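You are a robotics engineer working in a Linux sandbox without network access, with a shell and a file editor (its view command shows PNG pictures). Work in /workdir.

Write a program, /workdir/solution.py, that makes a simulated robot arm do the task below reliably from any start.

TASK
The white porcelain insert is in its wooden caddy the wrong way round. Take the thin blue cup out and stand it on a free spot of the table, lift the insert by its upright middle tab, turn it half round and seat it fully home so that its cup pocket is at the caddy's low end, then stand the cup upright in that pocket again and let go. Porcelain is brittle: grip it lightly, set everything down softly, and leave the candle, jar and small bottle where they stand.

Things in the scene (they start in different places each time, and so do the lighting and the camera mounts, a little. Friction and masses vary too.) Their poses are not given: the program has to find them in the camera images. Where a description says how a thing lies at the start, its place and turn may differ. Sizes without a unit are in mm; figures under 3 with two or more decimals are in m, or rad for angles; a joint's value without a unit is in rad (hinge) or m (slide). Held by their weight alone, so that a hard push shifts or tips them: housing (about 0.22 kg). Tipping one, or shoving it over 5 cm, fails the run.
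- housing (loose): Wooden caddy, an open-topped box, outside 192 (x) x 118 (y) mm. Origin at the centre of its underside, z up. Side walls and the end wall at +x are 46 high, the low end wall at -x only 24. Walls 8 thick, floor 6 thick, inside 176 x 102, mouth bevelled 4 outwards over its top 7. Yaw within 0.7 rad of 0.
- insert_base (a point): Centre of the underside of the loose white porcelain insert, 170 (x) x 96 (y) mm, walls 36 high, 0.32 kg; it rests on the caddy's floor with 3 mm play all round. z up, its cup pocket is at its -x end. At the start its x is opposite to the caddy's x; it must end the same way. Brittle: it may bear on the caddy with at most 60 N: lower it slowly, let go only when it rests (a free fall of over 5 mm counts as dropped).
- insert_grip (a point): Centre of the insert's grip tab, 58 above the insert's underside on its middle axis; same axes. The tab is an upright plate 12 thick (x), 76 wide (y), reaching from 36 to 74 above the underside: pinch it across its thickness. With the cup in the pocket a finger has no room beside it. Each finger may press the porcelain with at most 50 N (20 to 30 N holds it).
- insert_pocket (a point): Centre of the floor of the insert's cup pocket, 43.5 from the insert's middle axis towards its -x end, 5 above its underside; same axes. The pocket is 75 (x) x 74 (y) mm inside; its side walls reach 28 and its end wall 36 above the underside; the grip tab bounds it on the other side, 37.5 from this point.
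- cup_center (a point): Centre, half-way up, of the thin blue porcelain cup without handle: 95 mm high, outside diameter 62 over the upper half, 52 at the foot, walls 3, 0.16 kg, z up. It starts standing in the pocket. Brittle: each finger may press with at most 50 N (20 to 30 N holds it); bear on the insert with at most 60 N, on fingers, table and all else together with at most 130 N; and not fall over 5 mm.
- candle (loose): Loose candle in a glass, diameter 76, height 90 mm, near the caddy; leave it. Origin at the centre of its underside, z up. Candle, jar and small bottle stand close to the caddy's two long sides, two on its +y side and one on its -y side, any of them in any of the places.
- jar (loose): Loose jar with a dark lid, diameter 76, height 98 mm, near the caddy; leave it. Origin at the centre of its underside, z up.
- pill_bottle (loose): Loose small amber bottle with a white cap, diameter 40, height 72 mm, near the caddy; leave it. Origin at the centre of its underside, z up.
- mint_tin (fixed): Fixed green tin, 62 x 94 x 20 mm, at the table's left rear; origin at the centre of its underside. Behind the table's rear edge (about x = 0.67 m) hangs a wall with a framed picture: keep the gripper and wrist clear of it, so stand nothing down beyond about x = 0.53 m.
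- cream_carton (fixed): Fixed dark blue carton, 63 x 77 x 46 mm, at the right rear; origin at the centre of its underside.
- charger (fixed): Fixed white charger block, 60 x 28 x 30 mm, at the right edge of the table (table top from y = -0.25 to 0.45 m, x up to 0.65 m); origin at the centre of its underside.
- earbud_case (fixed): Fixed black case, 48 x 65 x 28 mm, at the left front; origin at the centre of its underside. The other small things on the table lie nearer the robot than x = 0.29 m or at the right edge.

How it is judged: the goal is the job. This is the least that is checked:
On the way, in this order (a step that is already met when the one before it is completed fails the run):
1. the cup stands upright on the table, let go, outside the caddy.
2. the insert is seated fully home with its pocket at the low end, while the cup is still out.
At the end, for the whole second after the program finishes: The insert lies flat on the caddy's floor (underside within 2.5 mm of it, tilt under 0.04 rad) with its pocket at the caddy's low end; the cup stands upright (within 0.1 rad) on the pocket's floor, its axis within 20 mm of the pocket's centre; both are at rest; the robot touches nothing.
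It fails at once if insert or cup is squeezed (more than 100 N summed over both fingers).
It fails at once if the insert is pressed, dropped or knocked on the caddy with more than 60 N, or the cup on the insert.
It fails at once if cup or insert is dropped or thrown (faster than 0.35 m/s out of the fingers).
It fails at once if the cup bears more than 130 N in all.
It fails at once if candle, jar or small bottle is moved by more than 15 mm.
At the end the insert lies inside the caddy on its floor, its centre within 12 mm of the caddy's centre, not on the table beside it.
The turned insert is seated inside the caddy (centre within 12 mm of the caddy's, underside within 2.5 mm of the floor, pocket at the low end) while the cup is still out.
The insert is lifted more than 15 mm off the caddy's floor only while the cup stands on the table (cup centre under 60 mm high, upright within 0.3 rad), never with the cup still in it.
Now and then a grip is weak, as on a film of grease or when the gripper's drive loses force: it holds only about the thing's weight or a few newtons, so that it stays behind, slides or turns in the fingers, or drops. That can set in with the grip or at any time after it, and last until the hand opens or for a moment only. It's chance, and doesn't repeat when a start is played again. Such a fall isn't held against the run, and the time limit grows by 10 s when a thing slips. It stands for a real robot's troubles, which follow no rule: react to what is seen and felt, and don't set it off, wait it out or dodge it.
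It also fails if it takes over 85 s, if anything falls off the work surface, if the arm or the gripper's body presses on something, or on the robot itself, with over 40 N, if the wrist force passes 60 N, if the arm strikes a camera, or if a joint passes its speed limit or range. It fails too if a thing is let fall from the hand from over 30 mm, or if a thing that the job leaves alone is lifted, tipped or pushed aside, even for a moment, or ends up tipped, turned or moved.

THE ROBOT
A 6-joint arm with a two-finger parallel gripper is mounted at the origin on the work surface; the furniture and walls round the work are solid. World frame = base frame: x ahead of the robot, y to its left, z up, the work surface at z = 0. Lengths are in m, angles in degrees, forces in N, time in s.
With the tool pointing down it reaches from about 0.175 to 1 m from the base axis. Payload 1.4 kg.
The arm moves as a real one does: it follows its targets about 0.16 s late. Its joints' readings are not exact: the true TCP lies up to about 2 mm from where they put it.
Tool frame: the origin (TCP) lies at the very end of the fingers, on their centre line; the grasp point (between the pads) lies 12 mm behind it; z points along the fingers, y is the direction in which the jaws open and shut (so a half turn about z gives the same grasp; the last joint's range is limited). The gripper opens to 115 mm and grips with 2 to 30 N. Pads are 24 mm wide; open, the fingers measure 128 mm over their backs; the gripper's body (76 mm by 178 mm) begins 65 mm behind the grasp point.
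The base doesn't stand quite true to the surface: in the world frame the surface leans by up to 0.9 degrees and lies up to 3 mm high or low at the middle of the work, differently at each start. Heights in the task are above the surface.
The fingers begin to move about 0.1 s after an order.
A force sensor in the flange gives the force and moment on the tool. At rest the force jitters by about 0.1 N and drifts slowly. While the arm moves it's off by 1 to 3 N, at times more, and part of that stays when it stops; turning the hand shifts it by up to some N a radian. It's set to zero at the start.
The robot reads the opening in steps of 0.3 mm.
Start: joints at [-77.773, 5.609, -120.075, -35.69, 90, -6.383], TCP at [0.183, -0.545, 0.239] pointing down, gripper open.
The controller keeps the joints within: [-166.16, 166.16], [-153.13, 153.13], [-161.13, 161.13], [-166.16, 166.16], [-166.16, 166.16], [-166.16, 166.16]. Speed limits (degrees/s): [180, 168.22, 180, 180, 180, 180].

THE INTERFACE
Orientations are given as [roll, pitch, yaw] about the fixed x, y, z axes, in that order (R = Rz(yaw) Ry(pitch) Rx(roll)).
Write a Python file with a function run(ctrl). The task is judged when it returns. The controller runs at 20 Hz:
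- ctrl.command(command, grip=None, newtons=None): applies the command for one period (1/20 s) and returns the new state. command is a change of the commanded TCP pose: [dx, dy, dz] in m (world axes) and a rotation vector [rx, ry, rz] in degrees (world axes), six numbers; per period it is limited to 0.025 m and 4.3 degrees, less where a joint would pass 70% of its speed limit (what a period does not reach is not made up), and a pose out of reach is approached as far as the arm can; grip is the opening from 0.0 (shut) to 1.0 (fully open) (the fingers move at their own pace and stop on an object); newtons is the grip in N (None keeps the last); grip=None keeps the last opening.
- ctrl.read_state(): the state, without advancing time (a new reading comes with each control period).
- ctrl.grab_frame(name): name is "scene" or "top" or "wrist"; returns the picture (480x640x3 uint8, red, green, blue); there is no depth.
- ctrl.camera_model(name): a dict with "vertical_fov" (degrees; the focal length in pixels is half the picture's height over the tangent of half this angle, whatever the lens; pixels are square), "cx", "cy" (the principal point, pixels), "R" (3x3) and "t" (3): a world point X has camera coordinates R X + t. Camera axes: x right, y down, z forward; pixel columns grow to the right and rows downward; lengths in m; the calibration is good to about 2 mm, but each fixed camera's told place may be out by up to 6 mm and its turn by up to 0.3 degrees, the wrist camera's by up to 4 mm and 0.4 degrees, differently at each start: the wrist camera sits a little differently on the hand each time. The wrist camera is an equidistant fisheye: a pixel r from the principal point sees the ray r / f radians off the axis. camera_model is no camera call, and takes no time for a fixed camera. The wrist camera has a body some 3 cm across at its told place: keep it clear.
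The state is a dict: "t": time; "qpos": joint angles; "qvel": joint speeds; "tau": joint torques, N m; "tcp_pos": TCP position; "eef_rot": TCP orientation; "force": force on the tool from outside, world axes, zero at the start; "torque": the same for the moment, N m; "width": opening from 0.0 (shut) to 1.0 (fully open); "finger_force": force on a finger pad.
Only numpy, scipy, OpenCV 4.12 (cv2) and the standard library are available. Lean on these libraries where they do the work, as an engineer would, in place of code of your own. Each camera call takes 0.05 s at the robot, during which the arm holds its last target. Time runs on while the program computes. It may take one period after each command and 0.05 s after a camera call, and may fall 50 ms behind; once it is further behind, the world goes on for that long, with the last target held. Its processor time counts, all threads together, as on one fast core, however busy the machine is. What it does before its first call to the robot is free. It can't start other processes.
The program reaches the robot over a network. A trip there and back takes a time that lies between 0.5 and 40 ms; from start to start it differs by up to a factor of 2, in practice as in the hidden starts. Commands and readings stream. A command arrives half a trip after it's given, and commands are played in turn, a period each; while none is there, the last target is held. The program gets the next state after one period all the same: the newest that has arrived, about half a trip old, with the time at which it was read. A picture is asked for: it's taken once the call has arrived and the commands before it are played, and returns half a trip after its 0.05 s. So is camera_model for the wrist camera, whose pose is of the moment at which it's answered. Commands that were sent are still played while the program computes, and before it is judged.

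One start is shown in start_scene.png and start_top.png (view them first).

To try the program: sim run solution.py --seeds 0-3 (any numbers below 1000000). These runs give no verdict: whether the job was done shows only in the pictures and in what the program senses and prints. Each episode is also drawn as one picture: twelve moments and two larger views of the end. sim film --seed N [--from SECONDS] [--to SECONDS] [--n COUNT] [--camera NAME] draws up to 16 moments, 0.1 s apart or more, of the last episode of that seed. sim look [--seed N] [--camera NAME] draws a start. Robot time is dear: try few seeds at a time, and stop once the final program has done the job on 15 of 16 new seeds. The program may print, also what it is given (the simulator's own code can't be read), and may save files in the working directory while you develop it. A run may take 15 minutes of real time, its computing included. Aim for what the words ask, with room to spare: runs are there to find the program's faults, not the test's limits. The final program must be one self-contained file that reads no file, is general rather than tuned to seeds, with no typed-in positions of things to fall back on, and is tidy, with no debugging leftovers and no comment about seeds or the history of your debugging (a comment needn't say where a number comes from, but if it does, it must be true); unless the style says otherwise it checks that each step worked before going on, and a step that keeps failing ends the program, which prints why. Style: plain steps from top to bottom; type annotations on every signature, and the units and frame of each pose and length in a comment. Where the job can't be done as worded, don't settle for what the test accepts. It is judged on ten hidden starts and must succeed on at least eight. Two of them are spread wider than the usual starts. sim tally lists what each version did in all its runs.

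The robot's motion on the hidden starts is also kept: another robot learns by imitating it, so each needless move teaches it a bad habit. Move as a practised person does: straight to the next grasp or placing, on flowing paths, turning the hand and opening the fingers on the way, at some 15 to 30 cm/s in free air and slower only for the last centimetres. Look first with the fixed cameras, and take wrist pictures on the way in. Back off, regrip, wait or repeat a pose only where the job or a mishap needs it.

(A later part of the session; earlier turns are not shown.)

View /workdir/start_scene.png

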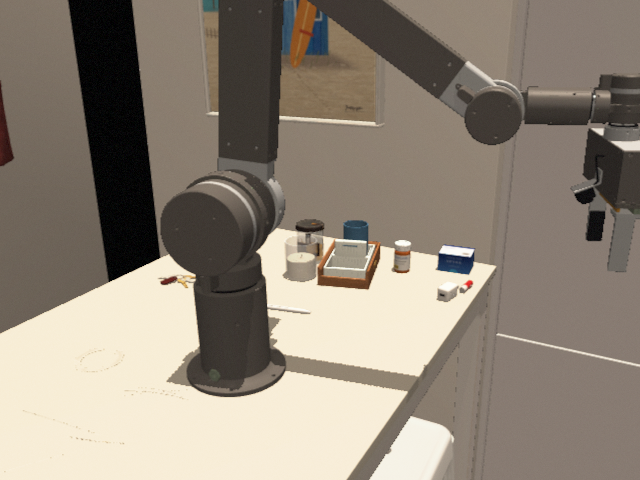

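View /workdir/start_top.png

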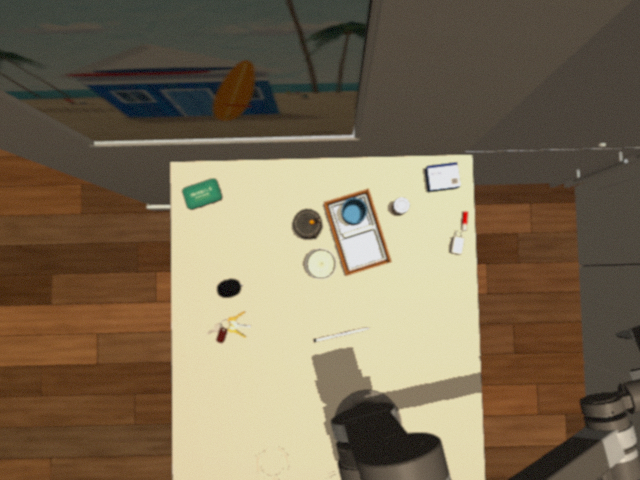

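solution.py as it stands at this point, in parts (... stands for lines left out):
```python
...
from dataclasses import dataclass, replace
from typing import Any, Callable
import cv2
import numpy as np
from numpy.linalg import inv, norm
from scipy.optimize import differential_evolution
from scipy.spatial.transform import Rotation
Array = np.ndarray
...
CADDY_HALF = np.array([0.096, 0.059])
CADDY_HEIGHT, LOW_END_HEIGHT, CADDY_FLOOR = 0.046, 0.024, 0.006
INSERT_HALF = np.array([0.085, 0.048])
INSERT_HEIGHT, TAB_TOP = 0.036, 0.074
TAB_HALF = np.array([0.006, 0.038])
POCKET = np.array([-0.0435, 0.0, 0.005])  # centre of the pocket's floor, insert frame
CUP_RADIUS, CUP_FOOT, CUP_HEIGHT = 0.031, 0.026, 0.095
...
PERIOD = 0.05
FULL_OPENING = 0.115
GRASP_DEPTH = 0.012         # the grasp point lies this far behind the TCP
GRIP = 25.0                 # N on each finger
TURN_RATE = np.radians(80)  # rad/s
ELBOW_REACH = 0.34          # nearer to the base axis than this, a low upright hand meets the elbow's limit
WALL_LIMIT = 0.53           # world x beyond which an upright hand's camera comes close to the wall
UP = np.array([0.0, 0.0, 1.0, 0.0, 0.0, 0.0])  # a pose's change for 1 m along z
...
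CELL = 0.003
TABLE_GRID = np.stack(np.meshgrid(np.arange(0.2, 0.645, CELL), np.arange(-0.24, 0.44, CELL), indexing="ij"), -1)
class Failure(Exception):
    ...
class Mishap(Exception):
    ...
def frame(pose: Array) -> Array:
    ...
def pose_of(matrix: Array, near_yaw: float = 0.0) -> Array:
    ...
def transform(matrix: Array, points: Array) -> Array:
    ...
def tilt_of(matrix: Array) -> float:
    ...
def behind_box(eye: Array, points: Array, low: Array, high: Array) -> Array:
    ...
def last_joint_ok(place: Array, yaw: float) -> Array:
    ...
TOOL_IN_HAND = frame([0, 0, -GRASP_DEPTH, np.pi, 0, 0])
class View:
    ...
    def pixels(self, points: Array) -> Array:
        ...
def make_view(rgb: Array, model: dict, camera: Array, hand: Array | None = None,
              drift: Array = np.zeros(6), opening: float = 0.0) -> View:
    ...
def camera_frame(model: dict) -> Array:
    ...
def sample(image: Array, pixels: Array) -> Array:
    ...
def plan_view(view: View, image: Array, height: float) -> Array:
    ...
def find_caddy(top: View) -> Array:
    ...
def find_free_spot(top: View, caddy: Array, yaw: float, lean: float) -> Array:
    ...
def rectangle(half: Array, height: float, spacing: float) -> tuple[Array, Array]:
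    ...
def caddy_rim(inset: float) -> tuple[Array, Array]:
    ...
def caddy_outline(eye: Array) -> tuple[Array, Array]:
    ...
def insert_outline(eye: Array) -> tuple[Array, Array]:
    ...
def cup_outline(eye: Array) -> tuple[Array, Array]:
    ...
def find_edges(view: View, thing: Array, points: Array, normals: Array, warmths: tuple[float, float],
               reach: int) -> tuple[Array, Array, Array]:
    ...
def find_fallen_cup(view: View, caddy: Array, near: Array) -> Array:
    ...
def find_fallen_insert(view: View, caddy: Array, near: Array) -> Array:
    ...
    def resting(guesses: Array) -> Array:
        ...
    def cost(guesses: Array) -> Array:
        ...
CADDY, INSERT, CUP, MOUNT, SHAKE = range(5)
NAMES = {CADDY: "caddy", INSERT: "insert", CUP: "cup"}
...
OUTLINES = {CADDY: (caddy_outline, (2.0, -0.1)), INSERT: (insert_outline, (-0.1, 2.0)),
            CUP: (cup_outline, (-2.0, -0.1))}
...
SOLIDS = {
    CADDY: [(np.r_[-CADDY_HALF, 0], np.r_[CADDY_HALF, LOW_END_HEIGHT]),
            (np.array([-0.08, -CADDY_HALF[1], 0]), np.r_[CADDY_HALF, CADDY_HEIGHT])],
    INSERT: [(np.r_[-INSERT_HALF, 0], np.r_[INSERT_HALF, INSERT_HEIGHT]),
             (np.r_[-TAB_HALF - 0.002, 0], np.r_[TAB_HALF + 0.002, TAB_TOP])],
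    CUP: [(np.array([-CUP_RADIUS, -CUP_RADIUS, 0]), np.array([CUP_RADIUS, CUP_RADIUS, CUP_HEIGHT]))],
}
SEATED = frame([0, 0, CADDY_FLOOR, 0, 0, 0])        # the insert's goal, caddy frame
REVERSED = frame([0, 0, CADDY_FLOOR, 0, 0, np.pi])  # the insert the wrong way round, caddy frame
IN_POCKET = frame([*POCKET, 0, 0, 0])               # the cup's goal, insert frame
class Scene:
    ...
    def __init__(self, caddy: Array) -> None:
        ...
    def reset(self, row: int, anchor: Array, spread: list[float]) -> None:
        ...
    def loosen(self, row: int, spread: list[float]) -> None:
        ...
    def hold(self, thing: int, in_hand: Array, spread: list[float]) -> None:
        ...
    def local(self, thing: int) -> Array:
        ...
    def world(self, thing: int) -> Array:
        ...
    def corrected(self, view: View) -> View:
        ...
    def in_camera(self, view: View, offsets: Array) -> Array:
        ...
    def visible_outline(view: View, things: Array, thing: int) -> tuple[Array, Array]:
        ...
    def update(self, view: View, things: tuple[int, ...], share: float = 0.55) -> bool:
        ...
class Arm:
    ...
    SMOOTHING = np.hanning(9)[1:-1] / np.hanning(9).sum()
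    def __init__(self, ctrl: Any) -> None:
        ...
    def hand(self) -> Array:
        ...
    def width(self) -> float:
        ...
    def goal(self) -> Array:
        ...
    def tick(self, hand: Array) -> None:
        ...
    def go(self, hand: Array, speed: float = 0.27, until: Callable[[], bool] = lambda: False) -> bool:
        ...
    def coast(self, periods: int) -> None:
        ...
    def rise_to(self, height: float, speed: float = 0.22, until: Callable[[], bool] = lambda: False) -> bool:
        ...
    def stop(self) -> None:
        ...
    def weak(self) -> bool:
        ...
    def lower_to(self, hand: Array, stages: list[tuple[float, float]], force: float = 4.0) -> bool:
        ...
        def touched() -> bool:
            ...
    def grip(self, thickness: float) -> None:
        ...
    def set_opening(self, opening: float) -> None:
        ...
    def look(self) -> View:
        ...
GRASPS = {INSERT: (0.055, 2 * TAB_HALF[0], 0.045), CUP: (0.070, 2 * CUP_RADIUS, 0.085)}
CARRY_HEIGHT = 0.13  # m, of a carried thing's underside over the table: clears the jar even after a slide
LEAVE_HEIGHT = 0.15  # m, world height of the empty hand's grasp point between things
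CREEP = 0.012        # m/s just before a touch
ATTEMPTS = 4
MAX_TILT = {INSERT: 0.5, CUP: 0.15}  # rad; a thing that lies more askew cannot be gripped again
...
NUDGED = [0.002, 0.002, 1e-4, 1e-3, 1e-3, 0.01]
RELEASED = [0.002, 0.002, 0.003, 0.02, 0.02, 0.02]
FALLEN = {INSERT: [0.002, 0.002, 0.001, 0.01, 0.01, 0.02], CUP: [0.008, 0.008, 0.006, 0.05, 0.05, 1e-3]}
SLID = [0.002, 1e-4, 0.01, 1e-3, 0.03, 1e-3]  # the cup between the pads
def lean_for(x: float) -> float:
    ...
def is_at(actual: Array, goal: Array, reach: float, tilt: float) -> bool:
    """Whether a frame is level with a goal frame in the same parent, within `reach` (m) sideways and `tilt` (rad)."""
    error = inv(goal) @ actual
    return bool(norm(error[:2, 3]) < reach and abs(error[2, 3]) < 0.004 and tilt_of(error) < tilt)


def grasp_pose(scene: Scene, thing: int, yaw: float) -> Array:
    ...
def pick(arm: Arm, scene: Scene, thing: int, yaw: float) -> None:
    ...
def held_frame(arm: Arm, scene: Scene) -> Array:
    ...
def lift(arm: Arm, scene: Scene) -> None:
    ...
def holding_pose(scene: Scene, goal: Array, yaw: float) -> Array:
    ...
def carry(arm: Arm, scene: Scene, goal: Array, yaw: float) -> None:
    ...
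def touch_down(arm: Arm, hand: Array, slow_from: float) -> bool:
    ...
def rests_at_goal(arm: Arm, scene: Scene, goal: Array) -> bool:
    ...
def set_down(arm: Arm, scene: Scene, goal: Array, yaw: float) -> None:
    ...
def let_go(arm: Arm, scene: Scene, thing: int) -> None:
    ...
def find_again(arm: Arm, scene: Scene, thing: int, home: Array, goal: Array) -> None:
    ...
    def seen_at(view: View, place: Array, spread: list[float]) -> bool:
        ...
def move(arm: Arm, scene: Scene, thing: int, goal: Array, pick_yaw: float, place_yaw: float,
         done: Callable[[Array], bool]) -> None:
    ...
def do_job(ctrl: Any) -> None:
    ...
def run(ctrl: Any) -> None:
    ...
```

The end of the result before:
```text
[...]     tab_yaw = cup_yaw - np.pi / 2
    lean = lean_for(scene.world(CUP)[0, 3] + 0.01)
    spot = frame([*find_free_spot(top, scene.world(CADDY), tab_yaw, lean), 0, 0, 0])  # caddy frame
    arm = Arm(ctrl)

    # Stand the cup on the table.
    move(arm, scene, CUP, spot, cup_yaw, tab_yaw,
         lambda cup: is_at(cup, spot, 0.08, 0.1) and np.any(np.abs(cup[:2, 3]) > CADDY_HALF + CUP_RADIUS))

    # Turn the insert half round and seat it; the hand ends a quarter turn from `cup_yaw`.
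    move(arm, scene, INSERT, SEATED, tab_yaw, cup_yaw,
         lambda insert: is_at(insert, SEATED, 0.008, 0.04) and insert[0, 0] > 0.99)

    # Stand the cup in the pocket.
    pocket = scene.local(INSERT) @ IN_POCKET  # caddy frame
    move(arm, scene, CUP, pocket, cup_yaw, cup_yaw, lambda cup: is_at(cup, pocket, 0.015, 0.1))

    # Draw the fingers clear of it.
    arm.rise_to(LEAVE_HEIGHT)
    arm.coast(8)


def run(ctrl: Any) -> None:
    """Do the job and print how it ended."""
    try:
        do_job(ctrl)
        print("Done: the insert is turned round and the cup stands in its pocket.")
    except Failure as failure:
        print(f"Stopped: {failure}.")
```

```bash
cd /workdir; sed -i 's/abs(error\[2, 3\]) < 0.004/abs(error[2, 3]) < 0.005/' solution.py; sim run solution.py --seeds 100-107
```

```text
seed 100: ran (24.82 s)
  peaks (forces smoothed over 0.04 s; joint_speed as a share of its limit): {'wrist_N': 15.39, 'joint_speed': 0.53}
  printed:
    Done: the insert is turned round and the cup stands in its pocket.
seed 101: ran (25.62 s)
  peaks (forces smoothed over 0.04 s; joint_speed as a share of its limit): {'wrist_N': 15.4, 'joint_speed': 0.47}
  printed:
    Done: the insert is turned round and the cup stands in its pocket.
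seed 102: ran (25.09 s)
  peaks (forces smoothed over 0.04 s; joint_speed as a share of its limit): {'wrist_N': 18.27, 'joint_speed': 0.5}
  printed:
    Done: the insert is turned round and the cup stands in its pocket.
seed 103: ran (24.99 s)
  peaks (forces smoothed over 0.04 s; joint_speed as a share of its limit): {'wrist_N': 18.07, 'joint_speed': 0.44}
  printed:
    Done: the insert is turned round and the cup stands in its pocket.
seed 104: ran (26.7 s)
  peaks (forces smoothed over 0.04 s; joint_speed as a share of its limit): {'wrist_N': 18.07, 'joint_speed': 0.58}
  printed:
    Trouble with the cup at 4.4 s: the grip is weak.
    Done: the insert is turned round and the cup stands in its pocket.
seed 105: ran (25.52 s)
  peaks (forces smoothed over 0.04 s; joint_speed as a share of its limit): {'wrist_N': 15.86, 'joint_speed': 0.5}
  printed:
    Done: the insert is turned round and the cup stands in its pocket.
seed 106: ran (25.52 s)
  peaks (forces smoothed over 0.04 s; joint_speed as a share of its limit): {'wrist_N': 18.44, 'joint_speed': 0.58}
  printed:
    Done: the insert is turned round and the cup stands in its pocket.
seed 107: ran (25.32 s)
  peaks (forces smoothed over 0.04 s; joint_speed as a share of its limit): {'wrist_N': 15.4, 'joint_speed': 0.44}
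  printed:
    Done: the insert is turned round and the cup stands in its pocket.
seed 100 drawn, picture: /workdir/pics/film_32_100.png
seed 101 drawn, picture: /workdir/pics/film_32_101.png
seed 102 drawn, picture: /workdir/pics/film_32_102.png
seed 103 drawn, picture: /workdir/pics/film_32_103.png
seed 104 drawn, picture: /workdir/pics/film_32_104.png
seed 105 drawn, picture: /workdir/pics/film_32_105.png
seed 106 drawn, picture: /workdir/pics/film_32_106.png
seed 107 drawn, picture: /workdir/pics/film_32_107.png
8 run
```

```bash
cd /workdir; cat > ends.py <<'E'
import cv2,numpy as np,sys
o=[]
for f in sys.argv[1:]:
    i=cv2.imread(f); w=i[675:1035,60:560]; a=cv2.resize(i[70:190,110:250],(210,180)); b=cv2.resize(i[520:640,1010:1150],(210,180))
    t=np.hstack([w,np.vstack([a,b])]); cv2.putText(t,f[-7:-4],(5,350),0,.7,(0,255,255),2); o.append(t)
cv2.imwrite('m.png',np.vstack([np.hstack(o[i:i+2]) for i in range(0,len(o),2)]))
E
python3 ends.py pics/film_32_10*.png; sim film --seed 104 --from 3.4 --to 6.4 --n 16 --camera wrist
```

View /workdir/m.png

```text
picture: /workdir/pics/part_0_104.png
```

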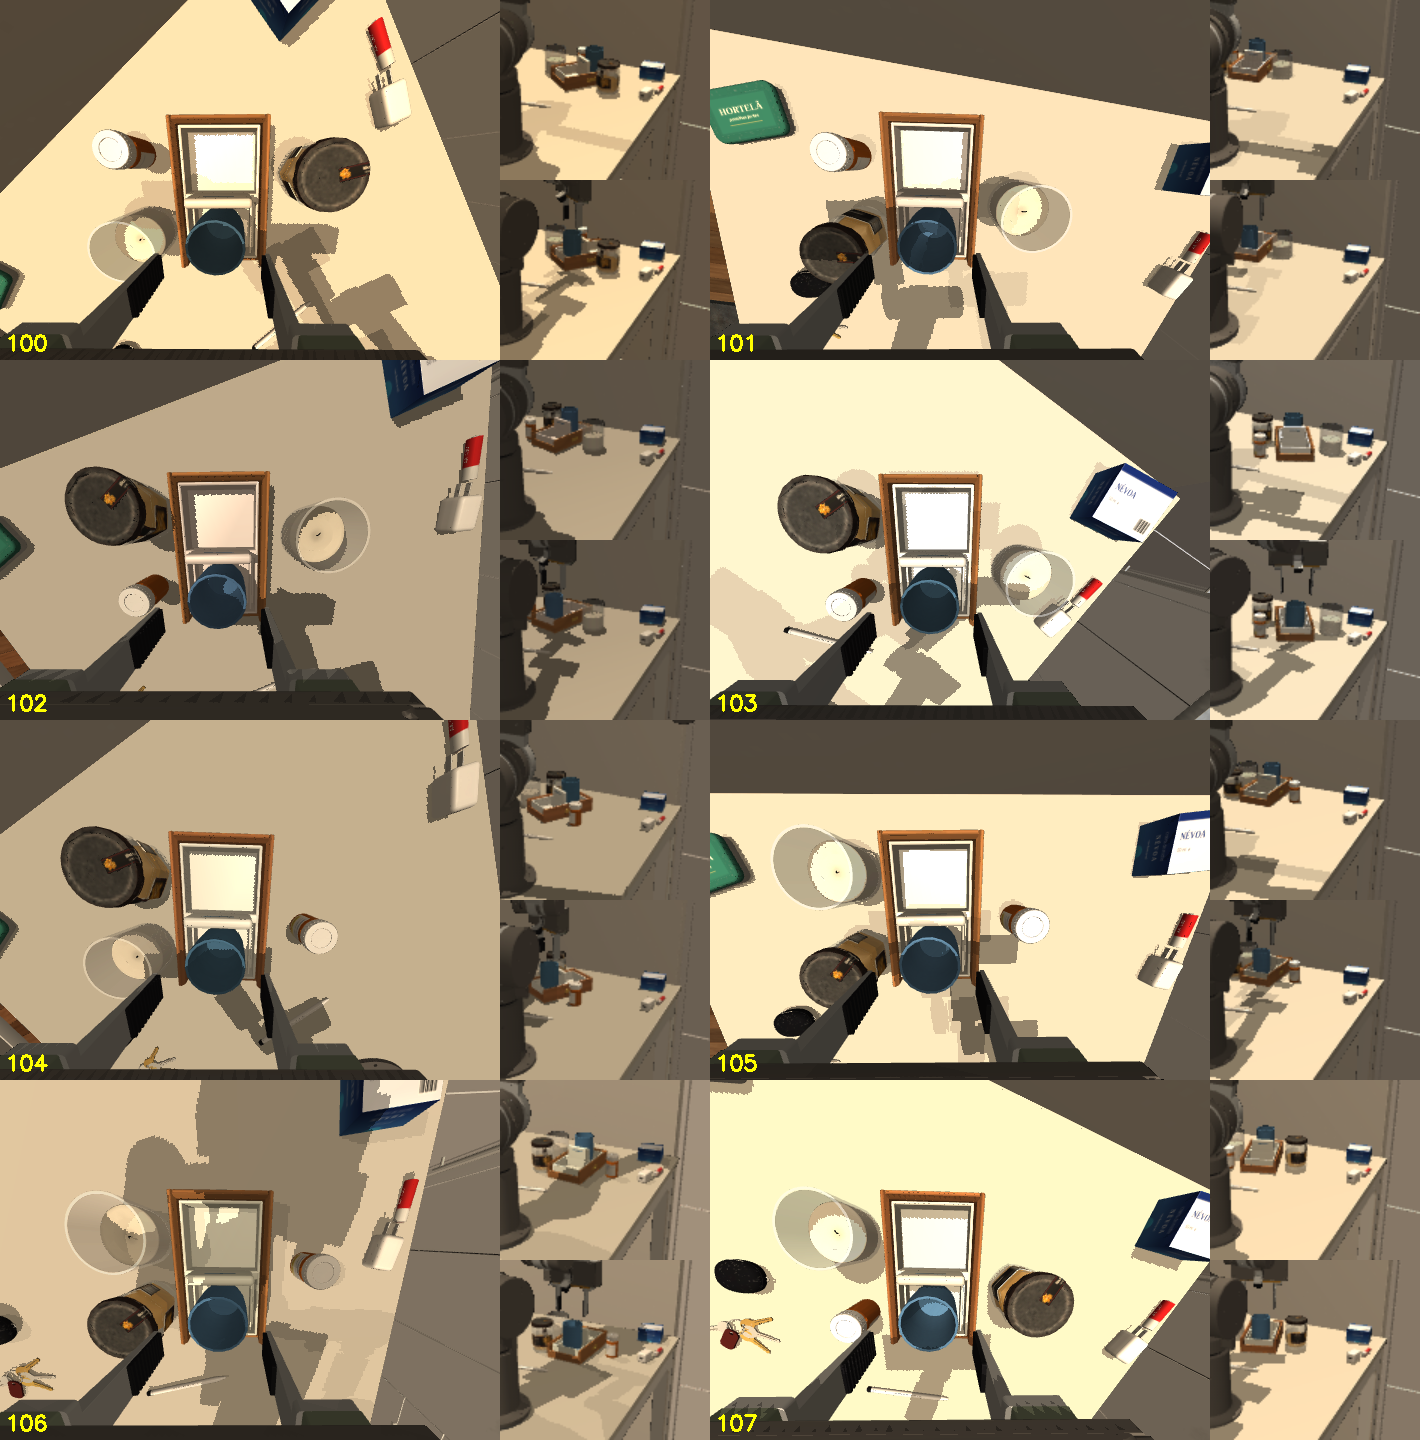

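```bash
cd /workdir; sim run solution.py --seeds 13,14,16,20,23,25,108,109 | tee o.txt; python3 ends.py $(grep -o '/workdir/pics/film.*png' o.txt)
```

View /workdir/m.png

```text
seed 13: ran (25.49 s)
  peaks (forces smoothed over 0.04 s; joint_speed as a share of its limit): {'wrist_N': 20.57, 'joint_speed': 0.52}
  printed:
    Done: the insert is turned round and the cup stands in its pocket.
seed 14: ran (25.84 s)
  peaks (forces smoothed over 0.04 s; joint_speed as a share of its limit): {'wrist_N': 18.26, 'joint_speed': 0.51}
  printed:
    Done: the insert is turned round and the cup stands in its pocket.
seed 16: ran (29.2 s)
  peaks (forces smoothed over 0.04 s; joint_speed as a share of its limit): {'wrist_N': 15.97, 'joint_speed': 0.53}
  printed:
    Trouble with the cup at 20.2 s: the grip is weak.
    Done: the insert is turned round and the cup stands in its pocket.
seed 20: ran (25.7 s)
  peaks (forces smoothed over 0.04 s; joint_speed as a share of its limit): {'wrist_N': 13.52, 'joint_speed': 0.58}
  printed:
    Done: the insert is turned round and the cup stands in its pocket.
seed 23: ran (24.65 s)
  peaks (forces smoothed over 0.04 s; joint_speed as a share of its limit): {'wrist_N': 9.73, 'joint_speed': 0.58}
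  printed:
    Done: the insert is turned round and the cup stands in its pocket.
seed 25: ran (25.37 s)
  peaks (forces smoothed over 0.04 s; joint_speed as a share of its limit): {'wrist_N': 14.92, 'joint_speed': 0.58}
  printed:
    Done: the insert is turned round and the cup stands in its pocket.
seed 108: ran (26.2 s)
  peaks (forces smoothed over 0.04 s; joint_speed as a share of its limit): {'wrist_N': 16.47, 'joint_speed': 0.44}
  printed:
    Done: the insert is turned round and the cup stands in its pocket.
seed 109: ran (25.07 s)
  peaks (forces smoothed over 0.04 s; joint_speed as a share of its limit): {'wrist_N': 19.23, 'joint_speed': 0.51}
  printed:
    Done: the insert is turned round and the cup stands in its pocket.
seed 13 drawn, picture: /workdir/pics/film_40_13.png
seed 14 drawn, picture: /workdir/pics/film_40_14.png
seed 16 drawn, picture: /workdir/pics/film_40_16.png
seed 20 drawn, picture: /workdir/pics/film_40_20.png
seed 23 drawn, picture: /workdir/pics/film_40_23.png
seed 25 drawn, picture: /workdir/pics/film_40_25.png
seed 108 drawn, picture: /workdir/pics/film_40_108.png
seed 109 drawn, picture: /workdir/pics/film_40_109.png
8 run
```

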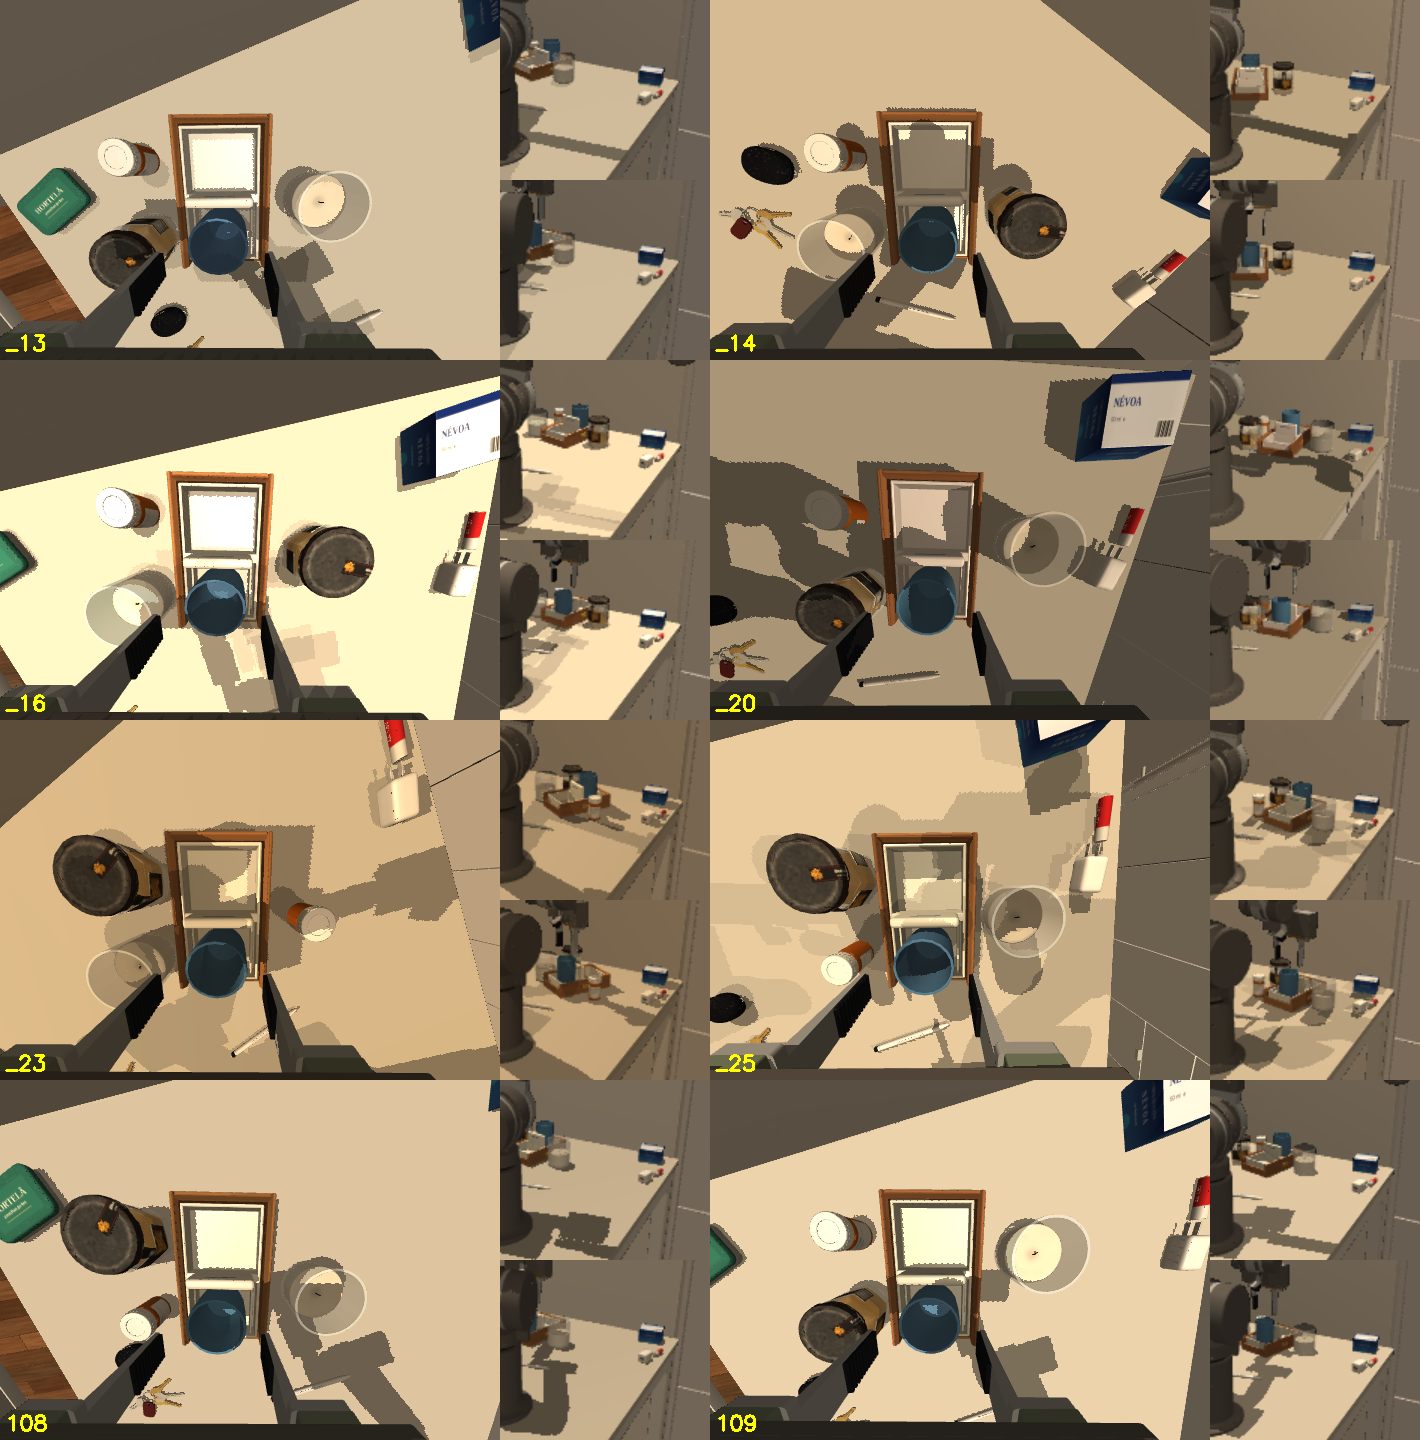

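```bash
cd /workdir; sim film --seed 16 --from 18.6 --to 23.1 --n 16 --camera wrist; cp pics/part_*_16.png m.png; sim tally; grep -nE "seed|open\(|pickle|debug" solution.py; rm -f dev.py sol_dbg.py part1.py t2d.py a.png b.png
```

View /workdir/m.png

```text
picture: /workdir/pics/part_1_16.png
version 1, probe.py: 1 runs, on seeds 3; peak wrist force 0 N, highest fall 0 mm, largest shift of a thing to be left alone 0 mm
version 2, dev.py: 1 runs, on seeds 3; peak wrist force 8 N, highest fall 0 mm, largest shift of a thing to be left alone 0 mm
version 3, dev.py: 3 runs, on seeds 0-2; peak wrist force 28 N, highest fall 0 mm, largest shift of a thing to be left alone 0 mm
version 4, dev.py: 6 runs, on seeds 4-9; peak wrist force 28 N, highest fall 0 mm, largest shift of a thing to be left alone 0 mm
version 5, dev.py: 6 runs, on seeds 4-9; peak wrist force 25 N, highest fall 97 mm, largest shift of a thing to be left alone 0 mm
version 6, dev.py: 4 runs, on seeds 4-5,8-9; peak wrist force 32 N, highest fall 23 mm, largest shift of a thing to be left alone 0 mm
version 7, dev.py: 3 runs, on seeds 7-9; peak wrist force 17 N, highest fall 48 mm, largest shift of a thing to be left alone 0 mm
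version 8, solution.py as it stands: 16 runs, on seeds 13-14,16,20,23,25,100-109; peak wrist force 21 N, highest fall 0 mm, largest shift of a thing to be left alone 0 mm
```

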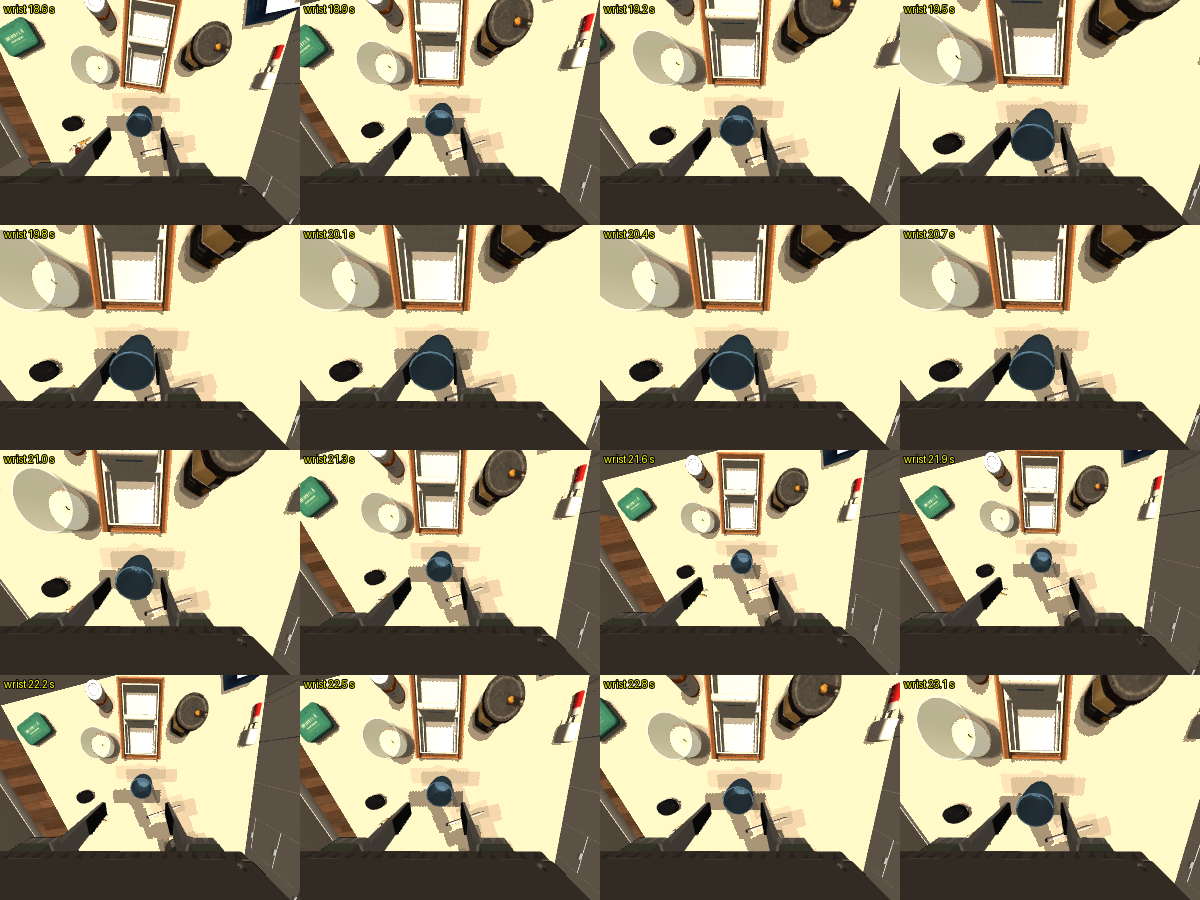

